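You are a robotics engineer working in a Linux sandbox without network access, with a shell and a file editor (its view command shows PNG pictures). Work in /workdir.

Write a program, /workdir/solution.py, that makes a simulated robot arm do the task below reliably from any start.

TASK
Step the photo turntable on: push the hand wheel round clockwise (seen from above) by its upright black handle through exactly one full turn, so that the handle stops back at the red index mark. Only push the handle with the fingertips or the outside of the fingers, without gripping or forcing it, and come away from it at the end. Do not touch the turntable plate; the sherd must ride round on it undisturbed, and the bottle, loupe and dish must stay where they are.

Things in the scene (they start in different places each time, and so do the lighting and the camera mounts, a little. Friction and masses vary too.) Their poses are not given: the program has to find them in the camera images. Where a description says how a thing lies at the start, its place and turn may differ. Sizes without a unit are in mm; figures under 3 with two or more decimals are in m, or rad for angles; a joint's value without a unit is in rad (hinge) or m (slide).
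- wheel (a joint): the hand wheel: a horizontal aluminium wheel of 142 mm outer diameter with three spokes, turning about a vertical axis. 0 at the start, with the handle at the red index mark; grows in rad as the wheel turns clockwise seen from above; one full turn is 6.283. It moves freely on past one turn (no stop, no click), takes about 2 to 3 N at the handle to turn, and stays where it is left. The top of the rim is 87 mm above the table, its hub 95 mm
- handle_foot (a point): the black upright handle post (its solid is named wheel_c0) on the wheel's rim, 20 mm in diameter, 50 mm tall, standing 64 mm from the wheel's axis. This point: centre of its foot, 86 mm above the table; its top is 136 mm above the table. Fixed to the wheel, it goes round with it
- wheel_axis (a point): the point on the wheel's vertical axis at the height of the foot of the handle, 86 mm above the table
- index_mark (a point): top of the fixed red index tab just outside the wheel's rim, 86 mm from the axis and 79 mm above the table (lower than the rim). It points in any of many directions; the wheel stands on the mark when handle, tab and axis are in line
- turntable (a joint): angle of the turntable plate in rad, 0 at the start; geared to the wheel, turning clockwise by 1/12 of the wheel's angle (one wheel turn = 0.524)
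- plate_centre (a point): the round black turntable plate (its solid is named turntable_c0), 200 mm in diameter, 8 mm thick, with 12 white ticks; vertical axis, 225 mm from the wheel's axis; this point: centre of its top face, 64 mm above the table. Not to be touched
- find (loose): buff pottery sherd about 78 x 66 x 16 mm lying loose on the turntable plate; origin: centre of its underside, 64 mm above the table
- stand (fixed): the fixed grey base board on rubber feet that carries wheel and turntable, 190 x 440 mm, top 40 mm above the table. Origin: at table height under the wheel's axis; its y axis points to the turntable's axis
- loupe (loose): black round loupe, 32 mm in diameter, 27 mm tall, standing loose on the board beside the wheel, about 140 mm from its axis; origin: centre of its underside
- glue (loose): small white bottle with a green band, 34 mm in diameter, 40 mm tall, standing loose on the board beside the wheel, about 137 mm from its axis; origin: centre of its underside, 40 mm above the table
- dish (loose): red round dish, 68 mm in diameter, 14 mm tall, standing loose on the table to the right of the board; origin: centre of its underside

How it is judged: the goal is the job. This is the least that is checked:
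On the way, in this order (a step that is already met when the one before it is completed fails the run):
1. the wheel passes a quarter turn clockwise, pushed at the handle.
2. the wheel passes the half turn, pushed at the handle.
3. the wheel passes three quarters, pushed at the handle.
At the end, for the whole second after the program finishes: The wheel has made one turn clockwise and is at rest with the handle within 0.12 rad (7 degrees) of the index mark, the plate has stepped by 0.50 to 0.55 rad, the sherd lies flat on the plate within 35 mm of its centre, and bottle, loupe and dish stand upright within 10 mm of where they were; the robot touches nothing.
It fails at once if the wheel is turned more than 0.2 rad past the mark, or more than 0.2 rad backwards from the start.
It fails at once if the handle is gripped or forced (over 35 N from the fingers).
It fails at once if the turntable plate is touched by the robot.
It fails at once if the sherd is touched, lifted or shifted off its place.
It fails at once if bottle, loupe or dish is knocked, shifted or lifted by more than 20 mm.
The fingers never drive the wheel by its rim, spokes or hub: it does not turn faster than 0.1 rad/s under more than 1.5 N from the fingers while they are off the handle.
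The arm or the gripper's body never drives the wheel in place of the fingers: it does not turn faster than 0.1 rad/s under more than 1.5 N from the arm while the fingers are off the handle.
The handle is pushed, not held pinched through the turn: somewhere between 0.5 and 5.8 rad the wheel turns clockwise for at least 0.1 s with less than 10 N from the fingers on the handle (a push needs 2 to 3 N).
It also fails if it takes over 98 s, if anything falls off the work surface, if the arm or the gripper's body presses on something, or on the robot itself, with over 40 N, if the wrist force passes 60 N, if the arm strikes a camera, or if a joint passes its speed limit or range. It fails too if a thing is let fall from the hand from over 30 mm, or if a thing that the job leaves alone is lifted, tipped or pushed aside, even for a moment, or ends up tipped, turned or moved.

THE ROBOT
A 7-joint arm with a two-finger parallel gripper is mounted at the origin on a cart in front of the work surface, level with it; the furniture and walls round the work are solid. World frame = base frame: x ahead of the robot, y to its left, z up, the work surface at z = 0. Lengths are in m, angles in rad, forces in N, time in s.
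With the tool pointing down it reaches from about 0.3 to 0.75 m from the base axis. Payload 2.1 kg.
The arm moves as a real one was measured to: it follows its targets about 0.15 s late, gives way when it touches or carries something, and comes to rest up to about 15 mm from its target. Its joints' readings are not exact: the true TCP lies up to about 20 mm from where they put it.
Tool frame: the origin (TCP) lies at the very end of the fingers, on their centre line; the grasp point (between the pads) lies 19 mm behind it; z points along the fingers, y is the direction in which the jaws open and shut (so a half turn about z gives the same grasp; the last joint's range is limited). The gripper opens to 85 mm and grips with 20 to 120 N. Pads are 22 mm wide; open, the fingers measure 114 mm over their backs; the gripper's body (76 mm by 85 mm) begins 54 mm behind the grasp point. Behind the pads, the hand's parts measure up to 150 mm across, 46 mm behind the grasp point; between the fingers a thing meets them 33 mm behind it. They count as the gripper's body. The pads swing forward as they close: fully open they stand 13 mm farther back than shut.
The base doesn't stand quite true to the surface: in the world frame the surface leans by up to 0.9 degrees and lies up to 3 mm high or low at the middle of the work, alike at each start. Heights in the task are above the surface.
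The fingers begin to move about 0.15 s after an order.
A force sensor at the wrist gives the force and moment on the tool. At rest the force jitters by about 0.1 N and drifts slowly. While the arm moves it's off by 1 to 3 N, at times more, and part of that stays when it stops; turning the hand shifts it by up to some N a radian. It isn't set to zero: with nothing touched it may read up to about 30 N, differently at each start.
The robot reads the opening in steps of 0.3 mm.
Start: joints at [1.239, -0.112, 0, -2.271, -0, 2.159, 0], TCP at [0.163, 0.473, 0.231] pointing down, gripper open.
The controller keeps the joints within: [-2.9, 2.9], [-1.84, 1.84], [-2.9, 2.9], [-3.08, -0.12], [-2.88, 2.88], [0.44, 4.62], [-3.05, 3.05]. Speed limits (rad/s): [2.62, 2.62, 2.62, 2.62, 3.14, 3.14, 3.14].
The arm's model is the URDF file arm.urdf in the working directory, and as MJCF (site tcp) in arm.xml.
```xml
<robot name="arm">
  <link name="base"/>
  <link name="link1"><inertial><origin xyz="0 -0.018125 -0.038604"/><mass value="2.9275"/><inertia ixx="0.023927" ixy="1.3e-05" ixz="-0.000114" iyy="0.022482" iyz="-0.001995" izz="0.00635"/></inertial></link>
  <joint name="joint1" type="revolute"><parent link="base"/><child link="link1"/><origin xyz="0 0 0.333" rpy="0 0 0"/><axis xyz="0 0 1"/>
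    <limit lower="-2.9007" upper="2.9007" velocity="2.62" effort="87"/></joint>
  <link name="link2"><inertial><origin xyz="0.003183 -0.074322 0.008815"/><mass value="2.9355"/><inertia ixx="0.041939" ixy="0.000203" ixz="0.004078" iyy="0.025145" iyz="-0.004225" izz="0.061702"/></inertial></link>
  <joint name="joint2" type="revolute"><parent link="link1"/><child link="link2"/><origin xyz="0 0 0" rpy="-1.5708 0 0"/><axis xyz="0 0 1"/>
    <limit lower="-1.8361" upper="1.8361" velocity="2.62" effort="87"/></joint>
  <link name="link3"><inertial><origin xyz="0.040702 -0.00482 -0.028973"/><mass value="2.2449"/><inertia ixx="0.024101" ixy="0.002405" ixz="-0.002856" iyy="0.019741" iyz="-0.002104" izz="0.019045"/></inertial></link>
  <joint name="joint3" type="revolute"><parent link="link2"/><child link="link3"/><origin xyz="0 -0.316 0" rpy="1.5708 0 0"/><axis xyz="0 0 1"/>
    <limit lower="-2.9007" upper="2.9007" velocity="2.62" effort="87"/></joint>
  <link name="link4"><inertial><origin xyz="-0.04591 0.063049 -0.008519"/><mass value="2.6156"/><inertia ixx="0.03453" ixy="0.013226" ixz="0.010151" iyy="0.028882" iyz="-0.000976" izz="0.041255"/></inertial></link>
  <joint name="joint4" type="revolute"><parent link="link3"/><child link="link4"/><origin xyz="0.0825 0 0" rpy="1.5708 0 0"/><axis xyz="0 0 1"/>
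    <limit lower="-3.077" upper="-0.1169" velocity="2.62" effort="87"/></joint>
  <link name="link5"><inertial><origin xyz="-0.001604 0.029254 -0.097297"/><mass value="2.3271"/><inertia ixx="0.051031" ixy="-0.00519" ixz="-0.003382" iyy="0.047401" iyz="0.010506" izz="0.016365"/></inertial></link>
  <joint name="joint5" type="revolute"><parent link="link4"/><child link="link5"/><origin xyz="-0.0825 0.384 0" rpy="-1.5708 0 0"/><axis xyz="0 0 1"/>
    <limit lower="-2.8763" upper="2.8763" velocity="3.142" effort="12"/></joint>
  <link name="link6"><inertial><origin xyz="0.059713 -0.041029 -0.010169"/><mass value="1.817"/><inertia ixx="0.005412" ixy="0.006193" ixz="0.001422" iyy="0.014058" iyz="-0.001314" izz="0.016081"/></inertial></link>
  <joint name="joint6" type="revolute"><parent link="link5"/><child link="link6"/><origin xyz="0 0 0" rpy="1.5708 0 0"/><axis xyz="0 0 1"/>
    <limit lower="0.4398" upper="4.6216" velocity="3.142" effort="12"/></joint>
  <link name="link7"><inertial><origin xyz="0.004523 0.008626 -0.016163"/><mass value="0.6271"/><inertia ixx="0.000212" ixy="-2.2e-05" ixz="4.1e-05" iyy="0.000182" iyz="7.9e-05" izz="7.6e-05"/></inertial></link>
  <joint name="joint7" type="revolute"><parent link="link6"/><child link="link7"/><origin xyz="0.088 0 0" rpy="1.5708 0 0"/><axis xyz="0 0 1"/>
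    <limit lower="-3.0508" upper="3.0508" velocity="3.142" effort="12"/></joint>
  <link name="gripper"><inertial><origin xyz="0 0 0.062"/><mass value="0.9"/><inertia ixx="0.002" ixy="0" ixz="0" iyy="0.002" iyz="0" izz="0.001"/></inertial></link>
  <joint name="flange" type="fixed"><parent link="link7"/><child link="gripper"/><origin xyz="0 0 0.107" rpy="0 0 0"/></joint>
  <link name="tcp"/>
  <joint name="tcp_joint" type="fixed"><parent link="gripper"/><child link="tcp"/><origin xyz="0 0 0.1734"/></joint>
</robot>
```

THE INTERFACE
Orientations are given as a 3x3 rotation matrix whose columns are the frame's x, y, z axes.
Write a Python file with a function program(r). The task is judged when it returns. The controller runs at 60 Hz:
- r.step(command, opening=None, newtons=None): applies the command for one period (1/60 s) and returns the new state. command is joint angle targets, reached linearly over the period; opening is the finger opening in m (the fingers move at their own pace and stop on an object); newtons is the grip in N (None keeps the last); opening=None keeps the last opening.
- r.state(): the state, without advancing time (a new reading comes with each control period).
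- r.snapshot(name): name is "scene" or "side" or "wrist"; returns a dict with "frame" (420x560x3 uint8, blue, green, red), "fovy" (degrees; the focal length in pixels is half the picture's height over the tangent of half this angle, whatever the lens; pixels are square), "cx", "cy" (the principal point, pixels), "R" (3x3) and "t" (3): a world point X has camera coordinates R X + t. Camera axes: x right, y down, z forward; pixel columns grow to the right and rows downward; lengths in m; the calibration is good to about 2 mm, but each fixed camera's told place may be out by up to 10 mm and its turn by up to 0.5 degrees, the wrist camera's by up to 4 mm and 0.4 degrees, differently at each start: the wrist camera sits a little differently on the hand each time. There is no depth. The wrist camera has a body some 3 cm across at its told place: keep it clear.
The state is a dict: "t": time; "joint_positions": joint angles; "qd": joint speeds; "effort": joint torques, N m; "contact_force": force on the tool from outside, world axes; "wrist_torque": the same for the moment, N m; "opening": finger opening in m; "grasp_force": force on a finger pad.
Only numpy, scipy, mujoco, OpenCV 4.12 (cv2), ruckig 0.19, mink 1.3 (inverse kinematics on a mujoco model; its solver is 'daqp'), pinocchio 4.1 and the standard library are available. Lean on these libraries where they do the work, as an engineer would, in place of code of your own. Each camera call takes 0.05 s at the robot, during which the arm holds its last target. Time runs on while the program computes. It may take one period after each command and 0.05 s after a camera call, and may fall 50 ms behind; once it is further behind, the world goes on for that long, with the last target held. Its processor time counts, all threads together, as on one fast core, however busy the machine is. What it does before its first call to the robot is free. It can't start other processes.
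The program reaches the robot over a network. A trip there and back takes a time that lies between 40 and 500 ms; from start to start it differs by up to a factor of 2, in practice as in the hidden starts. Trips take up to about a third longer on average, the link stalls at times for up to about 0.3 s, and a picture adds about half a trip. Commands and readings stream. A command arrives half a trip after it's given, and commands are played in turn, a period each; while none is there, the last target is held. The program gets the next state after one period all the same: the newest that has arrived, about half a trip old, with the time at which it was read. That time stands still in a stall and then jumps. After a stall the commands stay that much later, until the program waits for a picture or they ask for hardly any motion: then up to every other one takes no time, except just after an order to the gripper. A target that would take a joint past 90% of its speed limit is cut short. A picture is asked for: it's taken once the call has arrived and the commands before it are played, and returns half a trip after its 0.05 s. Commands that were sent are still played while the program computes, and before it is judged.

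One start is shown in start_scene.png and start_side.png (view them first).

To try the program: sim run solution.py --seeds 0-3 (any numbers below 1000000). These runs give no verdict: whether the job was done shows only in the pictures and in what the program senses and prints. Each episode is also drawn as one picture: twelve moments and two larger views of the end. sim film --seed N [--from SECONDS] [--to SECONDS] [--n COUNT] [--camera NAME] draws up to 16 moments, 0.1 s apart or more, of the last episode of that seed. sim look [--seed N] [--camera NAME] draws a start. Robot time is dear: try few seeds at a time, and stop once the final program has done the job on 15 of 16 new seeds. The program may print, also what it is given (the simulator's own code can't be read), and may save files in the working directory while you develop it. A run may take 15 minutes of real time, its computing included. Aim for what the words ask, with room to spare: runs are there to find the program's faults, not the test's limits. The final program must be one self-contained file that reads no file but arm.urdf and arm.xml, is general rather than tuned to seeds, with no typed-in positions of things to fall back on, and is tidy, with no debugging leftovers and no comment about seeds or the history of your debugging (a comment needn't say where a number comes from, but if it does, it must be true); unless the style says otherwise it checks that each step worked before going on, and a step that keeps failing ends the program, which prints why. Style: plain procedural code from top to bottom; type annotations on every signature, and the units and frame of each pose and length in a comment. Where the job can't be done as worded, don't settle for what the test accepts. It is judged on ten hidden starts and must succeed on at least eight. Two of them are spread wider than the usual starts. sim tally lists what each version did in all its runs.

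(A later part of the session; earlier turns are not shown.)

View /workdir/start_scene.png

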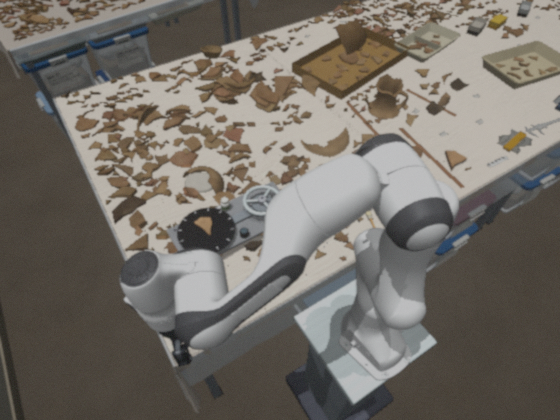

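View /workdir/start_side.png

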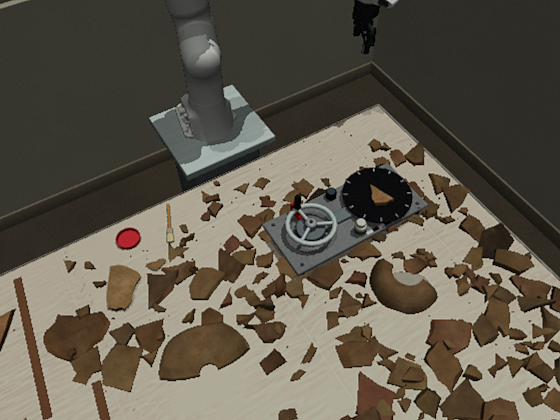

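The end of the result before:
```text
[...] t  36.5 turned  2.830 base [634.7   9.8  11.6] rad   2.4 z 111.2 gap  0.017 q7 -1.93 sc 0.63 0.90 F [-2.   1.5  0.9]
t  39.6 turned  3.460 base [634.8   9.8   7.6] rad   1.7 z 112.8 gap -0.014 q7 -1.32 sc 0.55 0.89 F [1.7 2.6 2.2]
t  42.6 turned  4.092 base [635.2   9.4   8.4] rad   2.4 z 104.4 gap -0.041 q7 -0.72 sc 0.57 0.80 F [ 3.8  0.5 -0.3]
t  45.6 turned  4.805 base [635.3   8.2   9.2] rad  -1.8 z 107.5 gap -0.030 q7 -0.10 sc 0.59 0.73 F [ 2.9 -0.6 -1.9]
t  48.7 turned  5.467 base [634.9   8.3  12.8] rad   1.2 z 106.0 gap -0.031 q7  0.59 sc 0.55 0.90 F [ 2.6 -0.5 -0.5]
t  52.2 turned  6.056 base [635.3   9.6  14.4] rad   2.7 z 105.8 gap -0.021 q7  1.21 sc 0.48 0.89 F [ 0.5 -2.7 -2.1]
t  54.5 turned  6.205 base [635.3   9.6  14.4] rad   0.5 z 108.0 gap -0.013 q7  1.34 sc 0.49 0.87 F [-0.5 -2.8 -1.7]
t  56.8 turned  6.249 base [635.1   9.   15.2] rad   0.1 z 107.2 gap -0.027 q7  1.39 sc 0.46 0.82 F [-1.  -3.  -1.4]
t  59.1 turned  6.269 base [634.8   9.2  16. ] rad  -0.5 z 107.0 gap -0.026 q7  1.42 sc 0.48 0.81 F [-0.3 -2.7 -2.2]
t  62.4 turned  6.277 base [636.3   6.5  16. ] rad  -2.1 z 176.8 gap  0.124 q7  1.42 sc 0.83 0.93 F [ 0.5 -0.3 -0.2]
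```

```bash
cd /workdir; sim film --seed 52 --camera side --from 12 --to 64 --n 12; cat solution.py
```

View /workdir/data/r_502_78_m.png

```text
picture: /workdir/pics/part_0_52.png
"""Push the hand wheel one turn clockwise with the shut fingertips.

The side camera finds the wheel roughly; from then on the wrist camera measures
the wheel's axis and angle at every stop. The hand turns with the wheel, so the
flat edge of the two pads stays square behind the handle. The last joint cannot
make a whole turn, so the hand lifts off and unwinds between strokes.

Units are m, rad, s and N. "World" is the base frame as the joint readings give
it. Angles about the vertical count anticlockwise from world x, so the handle's
angle falls as the wheel is pushed. A pose is [x, y, z, yaw]: the TCP in the
world (m) and the direction of tool x (rad), with the tool pointing down.
"""
from collections import deque
from dataclasses import dataclass, field
from typing import Any, Callable

import cv2
import mink
import mujoco
import numpy as np
import ruckig

PERIOD = 1 / 60  # s

# The wheel: radii from its axis and heights above the table, m.
RIM_RADIUS = 0.064  # centre line of the rim; the handle stands on it
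RIM_MEAN_RADIUS = 0.0634  # a little less, as the rim is made of straight pieces
RIM_HALF_WIDTH = 0.007
RIM_Z = 0.080  # centre line of the rim
SPOKE_Z = 0.082
SPOKE_HALF_WIDTH = 0.005
HUB_Z = 0.095  # the dark screw on top of the hub
SCREW_RADIUS = 0.0045
HANDLE_RADIUS = 0.010
HANDLE_FOOT_Z = 0.086
HANDLE_TOP_Z = 0.136

# The hand and its path.
PAD_HALF_WIDTH = 0.011  # m along tool x; the pushing face is at tool x = -PAD_HALF_WIDTH
PUSH_Z = 0.108  # m, TCP above the table while pushing
HOVER_Z = 0.175  # m, TCP above the table while clear of the handle
SURVEY_Z = 0.215  # m, TCP above the table for the first wrist picture
SURVEY_REACH = 0.06  # m, how far from the rough axis the first wrist picture is searched
WRIST_LIMIT = 2.93  # rad, largest angle asked of the last joint
WRIST_OVERRUN = 0.18  # rad that a stroke may reach beyond half a turn of that joint, pads askew
STAND_OFF = 0.25  # rad round the wheel between the pads and the handle when going down or up
PUSH_RATE = 0.35  # rad/s of the wheel
SEGMENT = 0.7  # rad pushed between two pictures
CREEP_ZONE = 0.2  # rad before the mark where the push changes to small steps
ON_MARK = 0.025  # rad short of the mark at which pushing stops
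ACCEPTED = 0.07  # rad from the mark accepted in the final check
MISPLACED = 0.012  # m, sideways or in height, at which the pads have lost the handle
FORCE_LIMIT = 14.0  # N of change at the wrist that stops a move near the wheel
TRIM_GAIN = 0.9  # 1/s
TRIM_LIMIT = 0.02  # m along each world axis
MAX_STROKES = 5
DEADLINE = 88.0  # s; no push starts later

MODEL = mujoco.MjModel.from_xml_path("arm.xml")
IK_STATE = mink.Configuration(MODEL)
IK_TCP = mink.FrameTask("tcp", "site", position_cost=1.0, orientation_cost=1.0)
IK_ELBOW = mink.PostureTask(MODEL, cost=[0, 0, 0.3, 0, 0, 0, 0])
IK_ELBOW.set_target(np.zeros(7))


class Failure(Exception):
    """A step did not work and cannot be tried again."""


@dataclass
class Arm:
    """What the program remembers of the arm between moves."""

    robot: Any
    joints: np.ndarray  # last joint targets, rad
    pose: np.ndarray  # pose last asked for, world
    trim: np.ndarray = field(default_factory=lambda: np.zeros(3))  # m, world, added to the targets
    recent: deque = field(default_factory=lambda: deque(maxlen=50))  # latest poses asked for, world


@dataclass
class HandView:
    """Where the shut pads really are in the wrist picture."""

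    shift: float  # m along camera x, added to the camera's calibration
    tip: np.ndarray  # pixel column and row of the end of the pushing face


@dataclass
class Wheel:
    """The wheel as one wrist picture shows it."""

    base: np.ndarray  # m, world: the point of the axis at table height
    angle: float  # rad, world: direction of the handle, not wrapped


# ---------------------------------------------------------------- geometry

def heading(angle: Any) -> np.ndarray:
    """Level unit vectors in the world for one angle or an array of angles (rad)."""
    return np.stack([np.cos(angle), np.sin(angle), np.zeros_like(angle)], axis=-1)


def up(height: float) -> np.ndarray:
    """Vertical world vector of the given length (m)."""
    return np.array([0.0, 0.0, height])


def tool_frame(joints: np.ndarray) -> tuple[np.ndarray, np.ndarray]:
    """TCP position (m) and tool rotation matrix in the world."""
    IK_STATE.update(np.asarray(joints, dtype=float))
    frame = IK_STATE.get_transform_frame_to_world("tcp", "site")
    return frame.translation(), frame.rotation().as_matrix()


def solve_joints(position: np.ndarray, yaw: float, near: np.ndarray) -> np.ndarray:
    """Joints close to `near` for the TCP at `position` (m, world), pointing down at `yaw` (rad)."""
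    rotation = np.column_stack([heading(yaw), heading(yaw - np.pi / 2), up(-1.0)])
    IK_TCP.set_target(mink.SE3.from_rotation_and_translation(mink.SO3.from_matrix(rotation), position))
    IK_STATE.update(near)
    for _ in range(2):
        IK_STATE.integrate_inplace(mink.solve_ik(IK_STATE, [IK_TCP, IK_ELBOW], 1.0, "daqp", 1e-6), 1.0)
    return IK_STATE.q.copy()


def wrist_angle(base: np.ndarray, angle: float) -> float:
    """Last joint's angle (rad, not wrapped) that squares the pads to a handle at `angle`."""
    handle = base + RIM_RADIUS * heading(angle)  # m, world
    return float(np.arctan2(handle[1], handle[0]) - angle - np.pi / 2)


def push_pose(base: np.ndarray, angle: float, height: float, unwound: float) -> np.ndarray:
    """World pose with the pads just behind a handle at `angle` (rad), `height` m above the table.

    `unwound` is the whole turns (rad) taken off the last joint for this stroke.
    """
    square = wrist_angle(base, angle) - unwound
    yaw = angle + np.pi / 2 + unwound + square - np.clip(square, -WRIST_LIMIT, WRIST_LIMIT)
    position = base + RIM_RADIUS * heading(angle) + (HANDLE_RADIUS + PAD_HALF_WIDTH) * heading(yaw) + up(height)
    return np.append(position, yaw)


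# ------------------------------------------------------------------ vision

def project(shot: dict, points: np.ndarray) -> np.ndarray:
    """Pixel column and row of world points (m)."""
    focal = shot["frame"].shape[0] / 2 / np.tan(np.radians(shot["fovy"]) / 2)
    seen = points @ np.transpose(shot["R"]) + shot["t"]
    return focal * seen[..., :2] / np.maximum(seen[..., 2:], 1e-3) + [shot["cx"], shot["cy"]]


def camera_position(shot: dict) -> np.ndarray:
    """Where the picture was taken from (m, world)."""
    return -np.transpose(shot["R"]) @ shot["t"]


def axis_candidates(shot: dict, base: np.ndarray, cell: float, level: int, deep: int) -> np.ndarray:
    """Grid of axes (m, world) round `base`: `level` cells of `cell` m each way, and `deep` along the line of sight."""
    sight = camera_position(shot) - base - up(RIM_Z)  # m, world
    directions = np.array([[1, 0, 0], [0, 1, 0], 2 * sight / sight[2]])
    steps = np.mgrid[-level:level + 1, -level:level + 1, -deep:deep + 1].reshape(3, -1).T
    return base + cell * steps @ directions


def log_brightness(frame: np.ndarray) -> np.ndarray:
    """Log of the darkest colour channel: greys stand out, and contrast is alike in light and shadow."""
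    return cv2.GaussianBlur(np.log(frame.min(axis=2).astype(np.float32) + 10), (0, 0), 0.7)


def sample(shot: dict, image: np.ndarray, points: np.ndarray) -> np.ndarray:
    """Values of `image` where world points (m) appear; NaN outside the picture."""
    pixels = project(shot, points).astype(np.float32).reshape(-1, points.shape[-2], 2)
    values = cv2.remap(image, pixels, None, cv2.INTER_LINEAR, borderValue=np.nan)
    return values.reshape(points.shape[:-1])


def evidence(contrast: np.ndarray, scale: float) -> np.ndarray:
    """Mean over the last axis of contrasts limited to -1..1; hidden points count as 0."""
    return np.nan_to_num(np.tanh(contrast / scale)).mean(axis=-1)


def find_wheel_roughly(shot: dict) -> tuple[np.ndarray, float]:
    """Axis at table height (m, world) and score of the best bright ring within the arm's reach."""
    cell = 0.002  # m
    x, y = np.meshgrid(np.arange(0.15, 0.9, cell), np.arange(-0.6, 0.6, cell), indexing="ij")
    table = np.dstack([x, y, np.zeros_like(x)])  # m, world
    plan = sample(shot, log_brightness(shot["frame"]), table + up(RIM_Z))
    directions = heading(np.linspace(0, 2 * np.pi, 36, endpoint=False))[:, :2]
    score = np.zeros_like(plan)
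    for direction in directions:
        inner, rim, outer = (
            np.roll(plan, -np.rint(radius * direction / cell).astype(int), axis=(0, 1))
            for radius in RIM_RADIUS + 2 * RIM_HALF_WIDTH * np.array([-1, 0, 1]))
        score += np.nan_to_num(np.clip((rim - np.maximum(inner, outer)) / 0.15, -1, 1)) / len(directions)
    best = np.unravel_index(score.argmax(), score.shape)
    return table[best], float(score[best])


def rim_score(shot: dict, image: np.ndarray, bases: np.ndarray) -> np.ndarray:
    """How well the bright rim and dark hub screw match for each axis in `bases` (m, world)."""
    ring = heading(np.linspace(0, 2 * np.pi, 60, endpoint=False))
    inner, rim, outer = (
        sample(shot, image, bases[:, None] + radius * ring + up(RIM_Z))
        for radius in RIM_RADIUS + RIM_HALF_WIDTH * np.array([-1, 0, 1]))
    screw, hub = (sample(shot, image, bases[:, None] + radius * ring[::5] + up(HUB_Z)) for radius in (0.0025, 0.0065))
    return 0.4 * (evidence(rim - inner, 0.08) + evidence(rim - outer, 0.08)) + 0.2 * evidence(hub - screw, 0.2)


def outline_score(shot: dict, image: np.ndarray, bases: np.ndarray) -> np.ndarray:
    """How well the outlines of rim and hub screw lie on edges, for axes `bases` (m, world) close together.

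    Unlike the rim's brightest line, its outline does not move with the light.
    """
    angles = np.linspace(0, 2 * np.pi, 90, endpoint=False)
    ring = heading(angles)
    tube = RIM_MEAN_RADIUS * ring + up(RIM_Z)  # m, world, from the axis at table height
    across = np.cross(heading(angles + np.pi / 2), camera_position(shot) - bases.mean(axis=0) - tube)
    across /= np.linalg.norm(across, axis=1, keepdims=True)
    outline = np.vstack([tube + RIM_HALF_WIDTH * across, tube - RIM_HALF_WIDTH * across,
                         SCREW_RADIUS * ring[::3] + up(HUB_Z)])  # m, world, from the axis at table height
    normals = np.vstack([across, -across, ring[::3]])
    inside, outside = (sample(shot, image, bases[:, None] + outline + side * normals) for side in (-0.001, 0.001))
    return evidence(np.abs(inside - outside), 0.15)


def spoke_score(shot: dict, image: np.ndarray, base: np.ndarray, angles: np.ndarray) -> np.ndarray:
    """How well three bright spokes match for each handle angle (rad) about `base` (m, world)."""
    spokes = np.repeat(angles[:, None] + np.arange(3) * 2 * np.pi / 3, 12, axis=1)
    radii = np.tile(np.linspace(0.024, 0.054, 12), 3)[:, None]  # m
    line = base + radii * heading(spokes) + up(SPOKE_Z)  # m, world
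    left, spoke, right = (
        sample(shot, image, line + side * SPOKE_HALF_WIDTH * heading(spokes + np.pi / 2)) for side in (-1, 0, 1))
    return (evidence(spoke - left, 0.2) + evidence(spoke - right, 0.2)) / 2


def handle_score(shot: dict, image: np.ndarray, base: np.ndarray, angles: np.ndarray) -> np.ndarray:
    """How much darker than the rim the handle's place is, for each angle (rad) about `base` (m, world)."""
    rim = sample(shot, image, base + RIM_RADIUS * heading(np.linspace(0, 2 * np.pi, 60)) + up(RIM_Z))
    post = np.linspace(up(HANDLE_FOOT_Z), up(HANDLE_TOP_Z), 8)  # m, world, from the table under the handle
    handle = sample(shot, image, base + RIM_RADIUS * heading(angles)[:, None] + post)
    return evidence(np.nanpercentile(rim, 30) - handle, 1.0)


def find_pads(shot: dict, joints: np.ndarray) -> HandView | None:
    """Correct the wrist camera's sideways error from the dark seam between the shut pads."""
    tcp, rotation = tool_frame(joints)
    across = np.asarray(shot["R"])[0]  # camera x in the world
    shifts = np.linspace(-0.008, 0.008, 65)  # m
    tip = tcp - PAD_HALF_WIDTH * rotation[:, 0]  # m, world
    seam = tip - np.linspace(0.008, 0.028, 12)[:, None] * rotation[:, 2]  # m, world
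    image = log_brightness(shot["frame"])
    left, middle, right = (
        sample(shot, image, seam + (shifts + side)[:, None, None] * across) for side in (-0.003, 0, 0.003))
    score = evidence(np.minimum(left, right) - middle, 1.0)
    if score.max() < 0.2:
        return None
    shift = float(shifts[score.argmax()])
    return HandView(shift, np.rint(project(shot, tip + shift * across)).astype(int))


def fit_wheel(shot: dict, view: HandView, guess: np.ndarray, reach: float, expected: float | None) -> Wheel | None:
    """The wheel in a wrist picture, or None if it is not seen clearly.

    The axis is sought within `reach` (m) of `guess` (m, world). The handle is
    taken on the spoke nearest `expected` (rad), or else on the one with the black post.
    """
    shot = {**shot, "t": np.add(shot["t"], [view.shift, 0, 0])}
    image = log_brightness(shot["frame"])
    column, row = view.tip
    image[row - 4:, column - 36:column + 36] = np.nan  # the fingers
    image[row + 36:] = np.nan  # the rest of the hand

    grid = axis_candidates(shot, guess, 0.003, round(reach / 0.003), min(round(reach / 0.009), 4))
    base = grid[rim_score(shot, image, grid).argmax()]
    for cell, count in ((0.001, 4), (0.0004, 2)):  # m, cells each way
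        grid = axis_candidates(shot, base, cell, count, count)
        rims = rim_score(shot, image, grid)
        base = grid[np.argmax(outline_score(shot, image, grid) + 0.4 * rims)]

    angles = (expected or 0.0) + np.linspace(-np.pi / 3, np.pi / 3, 420)
    spokes = spoke_score(shot, image, base, angles)
    if rims.max() < 0.18 or spokes.max() < 0.28:
        return None
    angle = angles[spokes.argmax()]
    if expected is None:
        candidates = angle + np.array([-1, 0, 1]) * 2 * np.pi / 3
        posts = handle_score(shot, image, base, candidates)
        if posts.max() - np.median(posts) < 0.3:
            return None
        angle = candidates[posts.argmax()]
    return Wheel(base, float(angle))


# ------------------------------------------------------------------ motion

def command(arm: Arm, pose: np.ndarray, trimming: bool) -> dict:
    """Ask for a world pose for one period and return the new state.

    Joint friction keeps the arm off its targets, so the miss is slowly added to
    them. It is measured to the nearest recent pose, which leaves out the delay.
    """
    arm.pose = pose
    arm.recent.append(pose)
    arm.joints = solve_joints(pose[:3] + arm.trim, pose[3], arm.joints)
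    state = arm.robot.step(arm.joints)
    if trimming:
        tcp, rotation = tool_frame(state["joint_positions"])
        recent = np.array(arm.recent)
        misses = recent[:, :3] - tcp  # m, world
        turns = np.linalg.norm(heading(recent[:, 3]) - rotation[:, 0], axis=1)  # rad, for small turns
        nearest = np.argmin(np.linalg.norm(misses, axis=1) ** 2 + (0.15 * turns) ** 2)
        arm.trim = np.clip(arm.trim + TRIM_GAIN * PERIOD * misses[nearest], -TRIM_LIMIT, TRIM_LIMIT)
    return state


def hold(arm: Arm, seconds: float) -> None:
    """Stay at the last pose while the arm settles."""
    for _ in range(round(seconds / PERIOD)):
        command(arm, arm.pose, trimming=True)


def follow(arm: Arm, path: Callable[[float], np.ndarray], seconds: float, careful: bool) -> bool:
    """Run along `path` (0..1 to world poses) in `seconds` plus the ramps.

    A careful move is trimmed, and stops and returns False if the wrist force jumps.
    """
    limits = ruckig.InputParameter(1)
    limits.target_position = [1.0]
    limits.max_velocity = [1 / seconds]
    limits.max_acceleration = [3 / seconds]
    limits.max_jerk = [15 / seconds]
    profile = ruckig.Trajectory(1)
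    ruckig.Ruckig(1).calculate(limits, profile)
    rest_force = np.array(arm.robot.state()["contact_force"])  # N, world
    for time in np.arange(PERIOD, profile.duration + PERIOD, PERIOD):
        state = command(arm, path(profile.at_time(min(time, profile.duration))[0][0]), trimming=careful)
        if careful and np.linalg.norm(state["contact_force"] - rest_force) > FORCE_LIMIT:
            print("Stopped: the hand met too much force.")
            return False
    return True


def move(arm: Arm, goal: np.ndarray, speed: float, careful: bool = False) -> bool:
    """Go straight to a world pose at up to `speed` (m/s); False if stopped by force."""
    start = arm.pose
    seconds = max(np.linalg.norm(goal[:3] - start[:3]) / speed, abs(goal[3] - start[3]) / 1.7, 0.2)

    def path(part: float) -> np.ndarray:
        return start + part * (goal - start)

    return follow(arm, path, seconds, careful)


def sweep(arm: Arm, base: np.ndarray, start: float, end: float, unwound: float) -> bool:
    """Take the pads round the axis `base` (m, world) between two handle angles (rad); False if stopped by force."""
    offset = arm.pose - push_pose(base, start, PUSH_Z, unwound)  # left by the previous estimate of the axis

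    def path(part: float) -> np.ndarray:
        return push_pose(base, start + part * (end - start), PUSH_Z, unwound) + (1 - part) * offset

    return follow(arm, path, max(abs(end - start) / PUSH_RATE, 0.5), careful=True)


def lift(arm: Arm, base: np.ndarray) -> None:
    """Rise straight up until clear of the handle; `base` is the axis at table height (m, world)."""
    move(arm, np.array([arm.pose[0], arm.pose[1], base[2] + HOVER_Z, arm.pose[3]]), 0.08)


# ------------------------------------------------------------------- steps

def locate_wheel(arm: Arm) -> np.ndarray:
    """Rough axis at table height (m, world) from a fixed camera."""
    for camera in ("side", "side", "scene"):
        base, score = find_wheel_roughly(arm.robot.snapshot(camera))
        if score > 0.4:
            return base
    raise Failure("the fixed cameras do not show the wheel")


def survey(arm: Arm, rough: np.ndarray) -> tuple[HandView, Wheel]:
    """Shut the fingers and view the whole wheel from above its rough axis (m, world)."""
    arm.robot.step(arm.joints, 0.0, 20.0)
    for turn in (-np.pi / 2, np.pi / 2, -np.pi / 4):
        yaw = np.arctan2(rough[1], rough[0]) + turn
        move(arm, np.append(rough + 0.065 * heading(yaw) + up(SURVEY_Z), yaw), 0.25)
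        hold(arm, 0.8)
        shot = arm.robot.snapshot("wrist")
        state = arm.robot.state()
        if state["opening"] > 0.003:
            raise Failure("the fingers do not shut")
        view = find_pads(shot, state["joint_positions"])
        wheel = view and fit_wheel(shot, view, rough, SURVEY_REACH, None)
        if wheel:
            return view, wheel
    raise Failure("the wrist camera does not show the pads, wheel and handle")


def look(arm: Arm, view: HandView, base: np.ndarray, expected: float) -> Wheel | None:
    """Measure the wheel again, near the axis `base` (m, world) and the handle angle `expected` (rad)."""
    for reach in (0.012, 0.024):  # m
        hold(arm, 0.3)
        wheel = fit_wheel(arm.robot.snapshot("wrist"), view, base, reach, expected)
        if wheel:
            return wheel
    print("The wheel is not clear in the wrist picture.")
    return None


def look_from_above(arm: Arm, view: HandView, wheel: Wheel) -> Wheel:
    """Measure the wheel with the hand clear of it, shifting the hand if the picture is poor."""
    for _ in range(3):
        seen = look(arm, view, wheel.base, wheel.angle)
        if seen:
            return seen
        move(arm, arm.pose + np.append(0.015 * heading(arm.pose[3]) + up(0.01), 0.0), 0.08)
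    raise Failure("the wrist camera has lost the wheel")


def pads_angle(arm: Arm, wheel: Wheel) -> float | None:
    """Angle (rad, world) of a handle that would just touch the pads; None if they are not behind the real one."""
    tcp, rotation = tool_frame(arm.robot.state()["joint_positions"])
    x, y, z = tcp - (HANDLE_RADIUS + PAD_HALF_WIDTH) * rotation[:, 0] - wheel.base  # m, world, from the axis
    gap = (np.arctan2(y, x) - wheel.angle + np.pi) % (2 * np.pi) - np.pi  # rad
    if max(abs(np.hypot(x, y) - RIM_RADIUS), abs(z - PUSH_Z)) > MISPLACED or abs(gap) > 2 * STAND_OFF:
        print("The pads are not behind the handle.")
        return None
    return wheel.angle + float(gap)


def push_along(arm: Arm, view: HandView, wheel: Wheel, goal: float, unwound: float) -> Wheel:
    """Push, looking between steps, until the handle is at `goal` (rad), the wrist is wound up or a check fails."""
    asked = wheel.angle + STAND_OFF  # rad, the handle angle that the pose last asked for belongs to
    expected = wheel.angle
    while arm.robot.state()["t"] < DEADLINE:
        seen = look(arm, view, wheel.base, expected)
        if seen is None:
            break
        wheel, expected = seen, seen.angle
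        pads = pads_angle(arm, wheel)
        left = wheel.angle - goal  # rad
        room = np.pi - (wrist_angle(wheel.base, wheel.angle) - unwound)  # rad
        must_unwind = left > room + WRIST_OVERRUN
        if pads is None or left < ON_MARK or (must_unwind and room < WRIST_OVERRUN / 2):
            break
        step = min(SEGMENT, max(left - CREEP_ZONE, 0.75 * min(left, CREEP_ZONE)), room if must_unwind else np.inf)
        target = min(pads, wheel.angle + STAND_OFF / 2) - step  # rad; a clear gap is closed on top of the step
        if not sweep(arm, wheel.base, asked, target, unwound):
            break
        asked = target
        expected = min(asked, wheel.angle)
        if left - step < 1.5 * CREEP_ZONE:
            hold(arm, 0.7)
    return Wheel(wheel.base, expected)


def stroke(arm: Arm, view: HandView, wheel: Wheel, goal: float) -> Wheel:
    """Go down behind the handle, push it towards `goal` (rad), come away and measure the wheel."""
    unwound = 2 * np.pi * np.floor((wrist_angle(wheel.base, wheel.angle) + np.pi + WRIST_OVERRUN) / (2 * np.pi))
    move(arm, push_pose(wheel.base, wheel.angle + STAND_OFF, HOVER_Z, unwound), 0.15)
    hold(arm, 0.4)
    wheel = look_from_above(arm, view, wheel)
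    if move(arm, push_pose(wheel.base, wheel.angle + STAND_OFF, PUSH_Z, unwound), 0.035, careful=True):
        wheel = push_along(arm, view, wheel, goal, unwound)
        move(arm, arm.pose + np.append(STAND_OFF * RIM_RADIUS * heading(arm.pose[3]), 0.0), 0.03)
    lift(arm, wheel.base)
    return look_from_above(arm, view, wheel)


def turn_wheel(arm: Arm) -> float:
    """Do the job and return how far the handle ends short of the mark (rad)."""
    view, wheel = survey(arm, locate_wheel(arm))
    goal = wheel.angle - 2 * np.pi  # the handle starts on the mark
    for _ in range(MAX_STROKES):
        wheel = stroke(arm, view, wheel, goal)
        left = wheel.angle - goal  # rad
        if left < -ACCEPTED:
            raise Failure(f"the handle went {-left:.3f} rad past the mark")
        if left < ACCEPTED:
            return left
        if arm.robot.state()["t"] > DEADLINE - 10:
            break
    raise Failure(f"out of time or tries with {left:.3f} rad still to turn")


def program(r: Any) -> None:
    """Entry point: turn the wheel once and report the outcome."""
    joints = np.array(r.state()["joint_positions"])
    tcp, rotation = tool_frame(joints)
    arm = Arm(r, joints, np.append(tcp, np.arctan2(rotation[1, 0], rotation[0, 0])))
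    try:
        left = turn_wheel(arm)
        print(f"Done: the wheel turned {2 * np.pi - left:.3f} rad clockwise.")
    except Failure as reason:
        print(f"Gave up: {reason}.")
```

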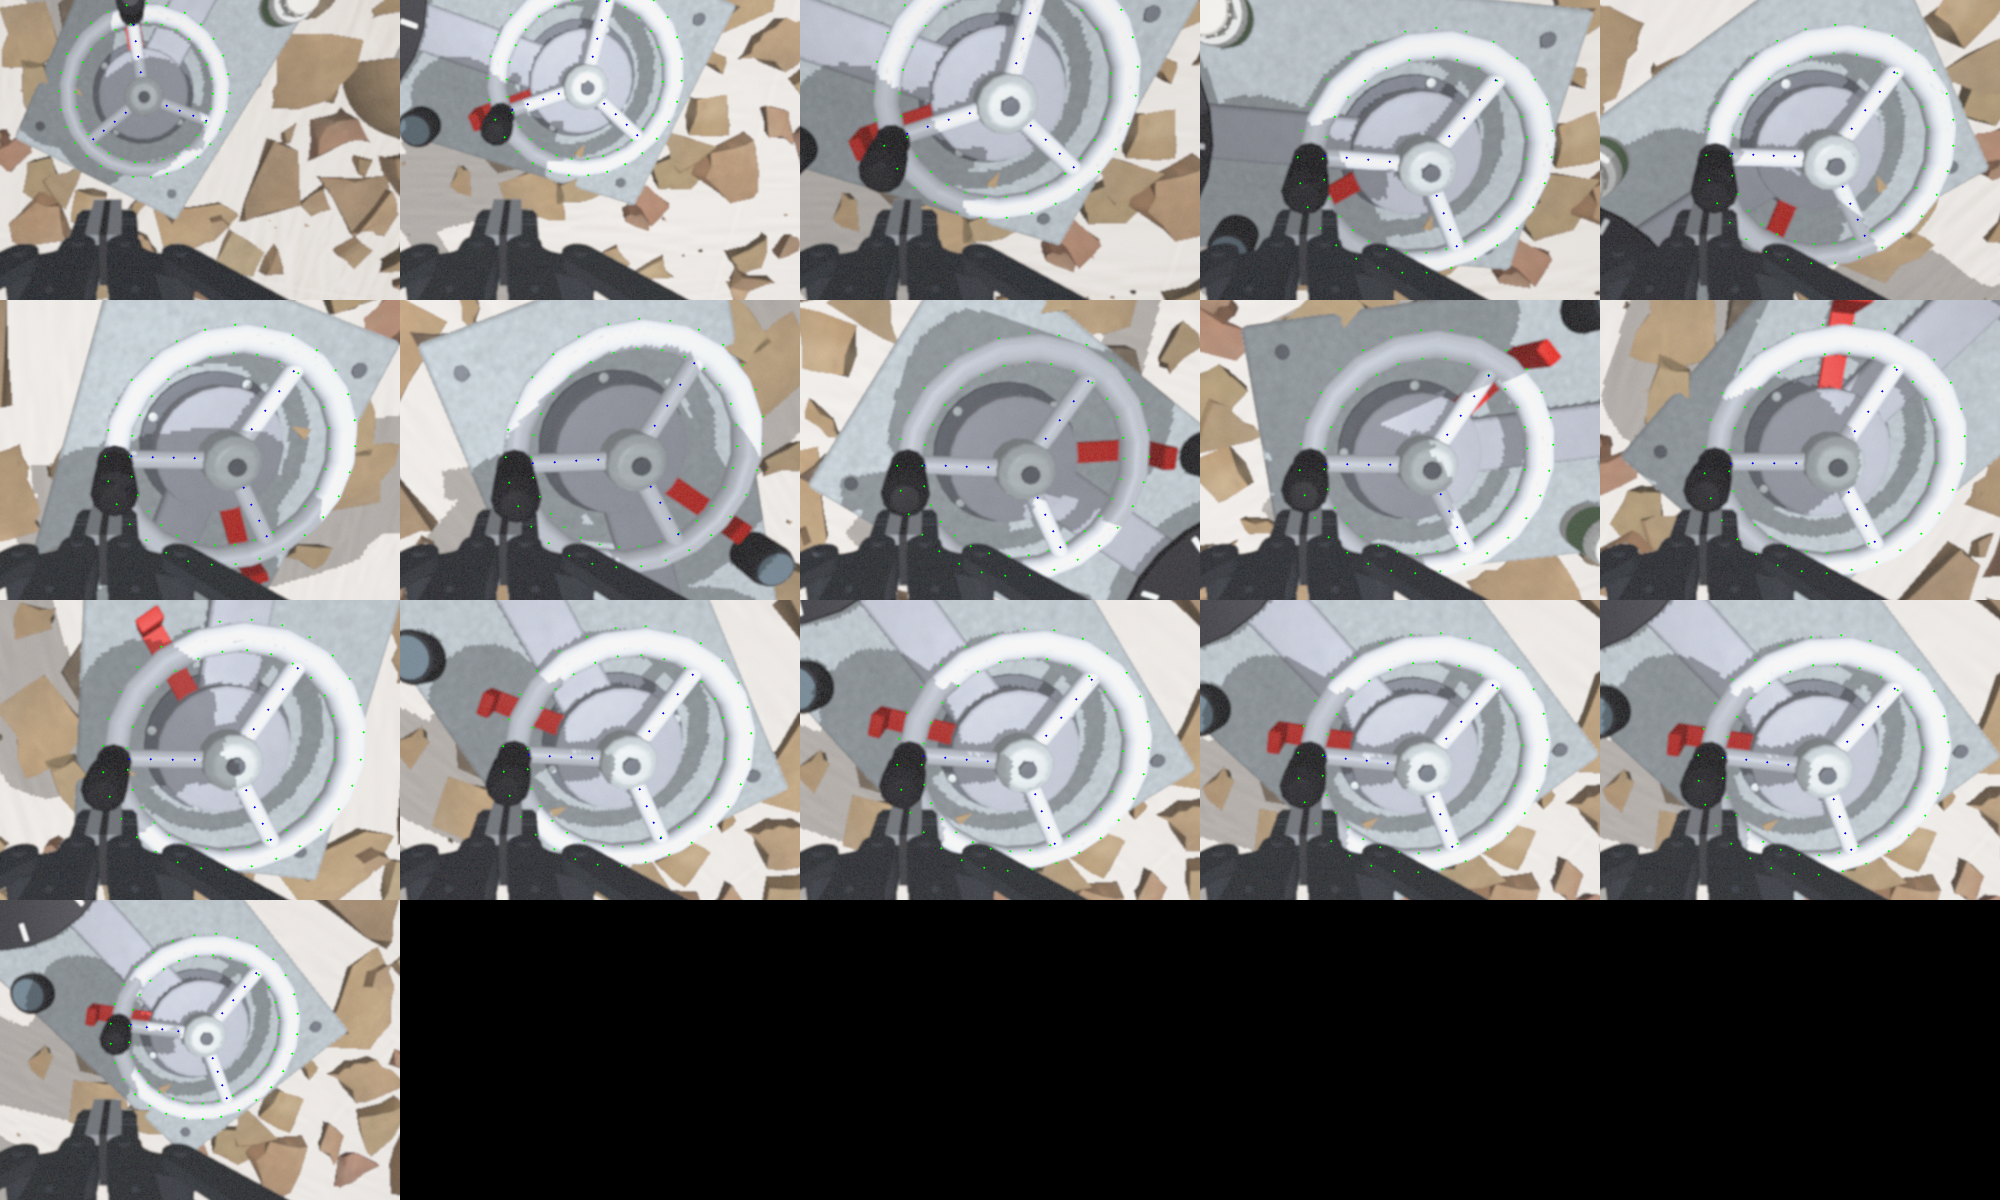

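```bash
cd /workdir; cat > v7.py <<'E'
import solution as S,numpy as np,pickle,glob
np.set_printoptions(precision=2,suppress=True)
for f in glob.glob('data/r_*.pkl')+glob.glob('old/r_*.pkl'):
    sh,v,g,re,ex,w,st,n=pickle.load(open(f,'rb'))['fits'][0]
    im=S.log_brightness(sh['frame']);tcp,R=S.tool_frame(st['joint_positions']);ac=sh['R'][0]
    seam=tcp-.011*R[:,0]-np.linspace(.008,.028,12)[:,None]*R[:,2];shs=np.linspace(-.008,.008,65)
    l,m,r=(S.sample(sh,im,seam+(shs+s)[:,None,None]*ac) for s in(-.003,0,.003));sc=S.evidence(np.minimum(l,r)-m,1.)
    s2={**sh,'t':sh['t']+[v[0],0,0]}
    print(f,'shift',round(v[0]*1000,1),'pad',sc.max().round(2),'other',sc[abs(shs-v[0])>.003].max().round(2),'posts',S.handle_score(s2,im,w[0],w[1]+np.arange(3)*2.0944))
for b in [(.38,0),(.40,-.25),(.42,.25),(.68,0),(.68,-.2),(.70,.2),(.73,0)]:
    b=np.array([*b,.005]);q=np.array([0,.2,0,-2.1,0,2.3,0.]);a0=np.arctan2(b[1],b[0])+np.pi/2-.1
    u=2*np.pi*np.floor((S.wrist_angle(b,a0)+np.pi+.18)/(2*np.pi));out=[]
    for z in(.108,.175):
        p=S.push_pose(b,a0,z,u);q[6]=-2.9
        for _ in range(30):q=S.solve_joints(p[:3],p[3],q)
        Q=[];e=0
        for a in a0-np.arange(0,6.2,.35/60):
            p=S.push_pose(b,a,z,u);q=S.solve_joints(p[:3],p[3],q);Q.append(q);e=max(e,np.linalg.norm(S.tool_frame(q)[0]-p[:3]))
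        Q=np.array(Q);out.append(f'z{z} err {e*1000:.1f} vmax {abs(np.diff(Q,axis=0)).max()*60:.2f} q4 {Q[:,3].min():.2f}..{Q[:,3].max():.2f} |q7| {abs(Q[:,6]).max():.2f}')
    print(b,out)
E
python v7.py
```

View /workdir/pics/part_0_52.png

```text
data/r_472_68.pkl shift 0.0 pad 0.8 other 0.11 posts [0.93 0.18 0.28]
data/r_502_78.pkl shift -0.7 pad 0.76 other -0.21 posts [ 0.84  0.32 -0.13]
data/r_630_12.pkl shift -2.5 pad 0.73 other 0.25 posts [0.93 0.16 0.17]
data/r_468_14.pkl shift -2.3 pad 0.74 other 0.18 posts [0.92 0.21 0.2 ]
old/r_480_-69.pkl shift -2.3 pad 0.75 other 0.13 posts [ 0.9  -0.15  0.1 ]
old/r_652_-85.pkl shift 1.2 pad 0.45 other 0.22 posts [ 0.49  0.14 -0.28]
old/r_490_-89.pkl shift 1.2 pad 0.73 other 0.21 posts [0.93 0.36 0.1 ]
old/r_490_116.pkl shift -1.3 pad 0.77 other 0.1 posts [0.97 0.34 0.16]
[0.38 0.   0.01] ['z0.108 err 0.0 vmax 0.43 q4 -2.98..-2.56 |q7| 2.92', 'z0.175 err 0.0 vmax 0.43 q4 -2.90..-2.51 |q7| 2.92']
[ 0.4  -0.25  0.01] ['z0.108 err 0.0 vmax 0.41 q4 -2.70..-2.25 |q7| 2.92', 'z0.175 err 0.0 vmax 0.41 q4 -2.64..-2.20 |q7| 2.92']
[0.42 0.25 0.01] ['z0.108 err 0.0 vmax 0.41 q4 -2.64..-2.19 |q7| 2.92', 'z0.175 err 0.0 vmax 0.41 q4 -2.59..-2.14 |q7| 2.92']
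[0.68 0.   0.01] ['z0.108 err 0.0 vmax 0.39 q4 -1.97..-1.27 |q7| 2.92', 'z0.175 err 0.0 vmax 0.39 q4 -1.92..-1.20 |q7| 2.92']
[ 0.68 -0.2   0.01] ['z0.108 err 0.0 vmax 0.39 q4 -1.85..-1.03 |q7| 2.92', 'z0.175 err 0.0 vmax 0.39 q4 -1.80..-0.94 |q7| 2.92']
[0.7  0.2  0.01] ['z0.108 err 0.0 vmax 0.39 q4 -1.76..-0.79 |q7| 2.92', 'z0.175 err 0.0 vmax 0.39 q4 -1.71..-0.55 |q7| 2.92']
[0.73 0.   0.01] ['z0.108 err 0.0 vmax 0.39 q4 -1.75..-0.76 |q7| 2.92', 'z0.175 err 11.1 vmax 28.33 q4 -1.70..-0.13 |q7| 2.92']
```

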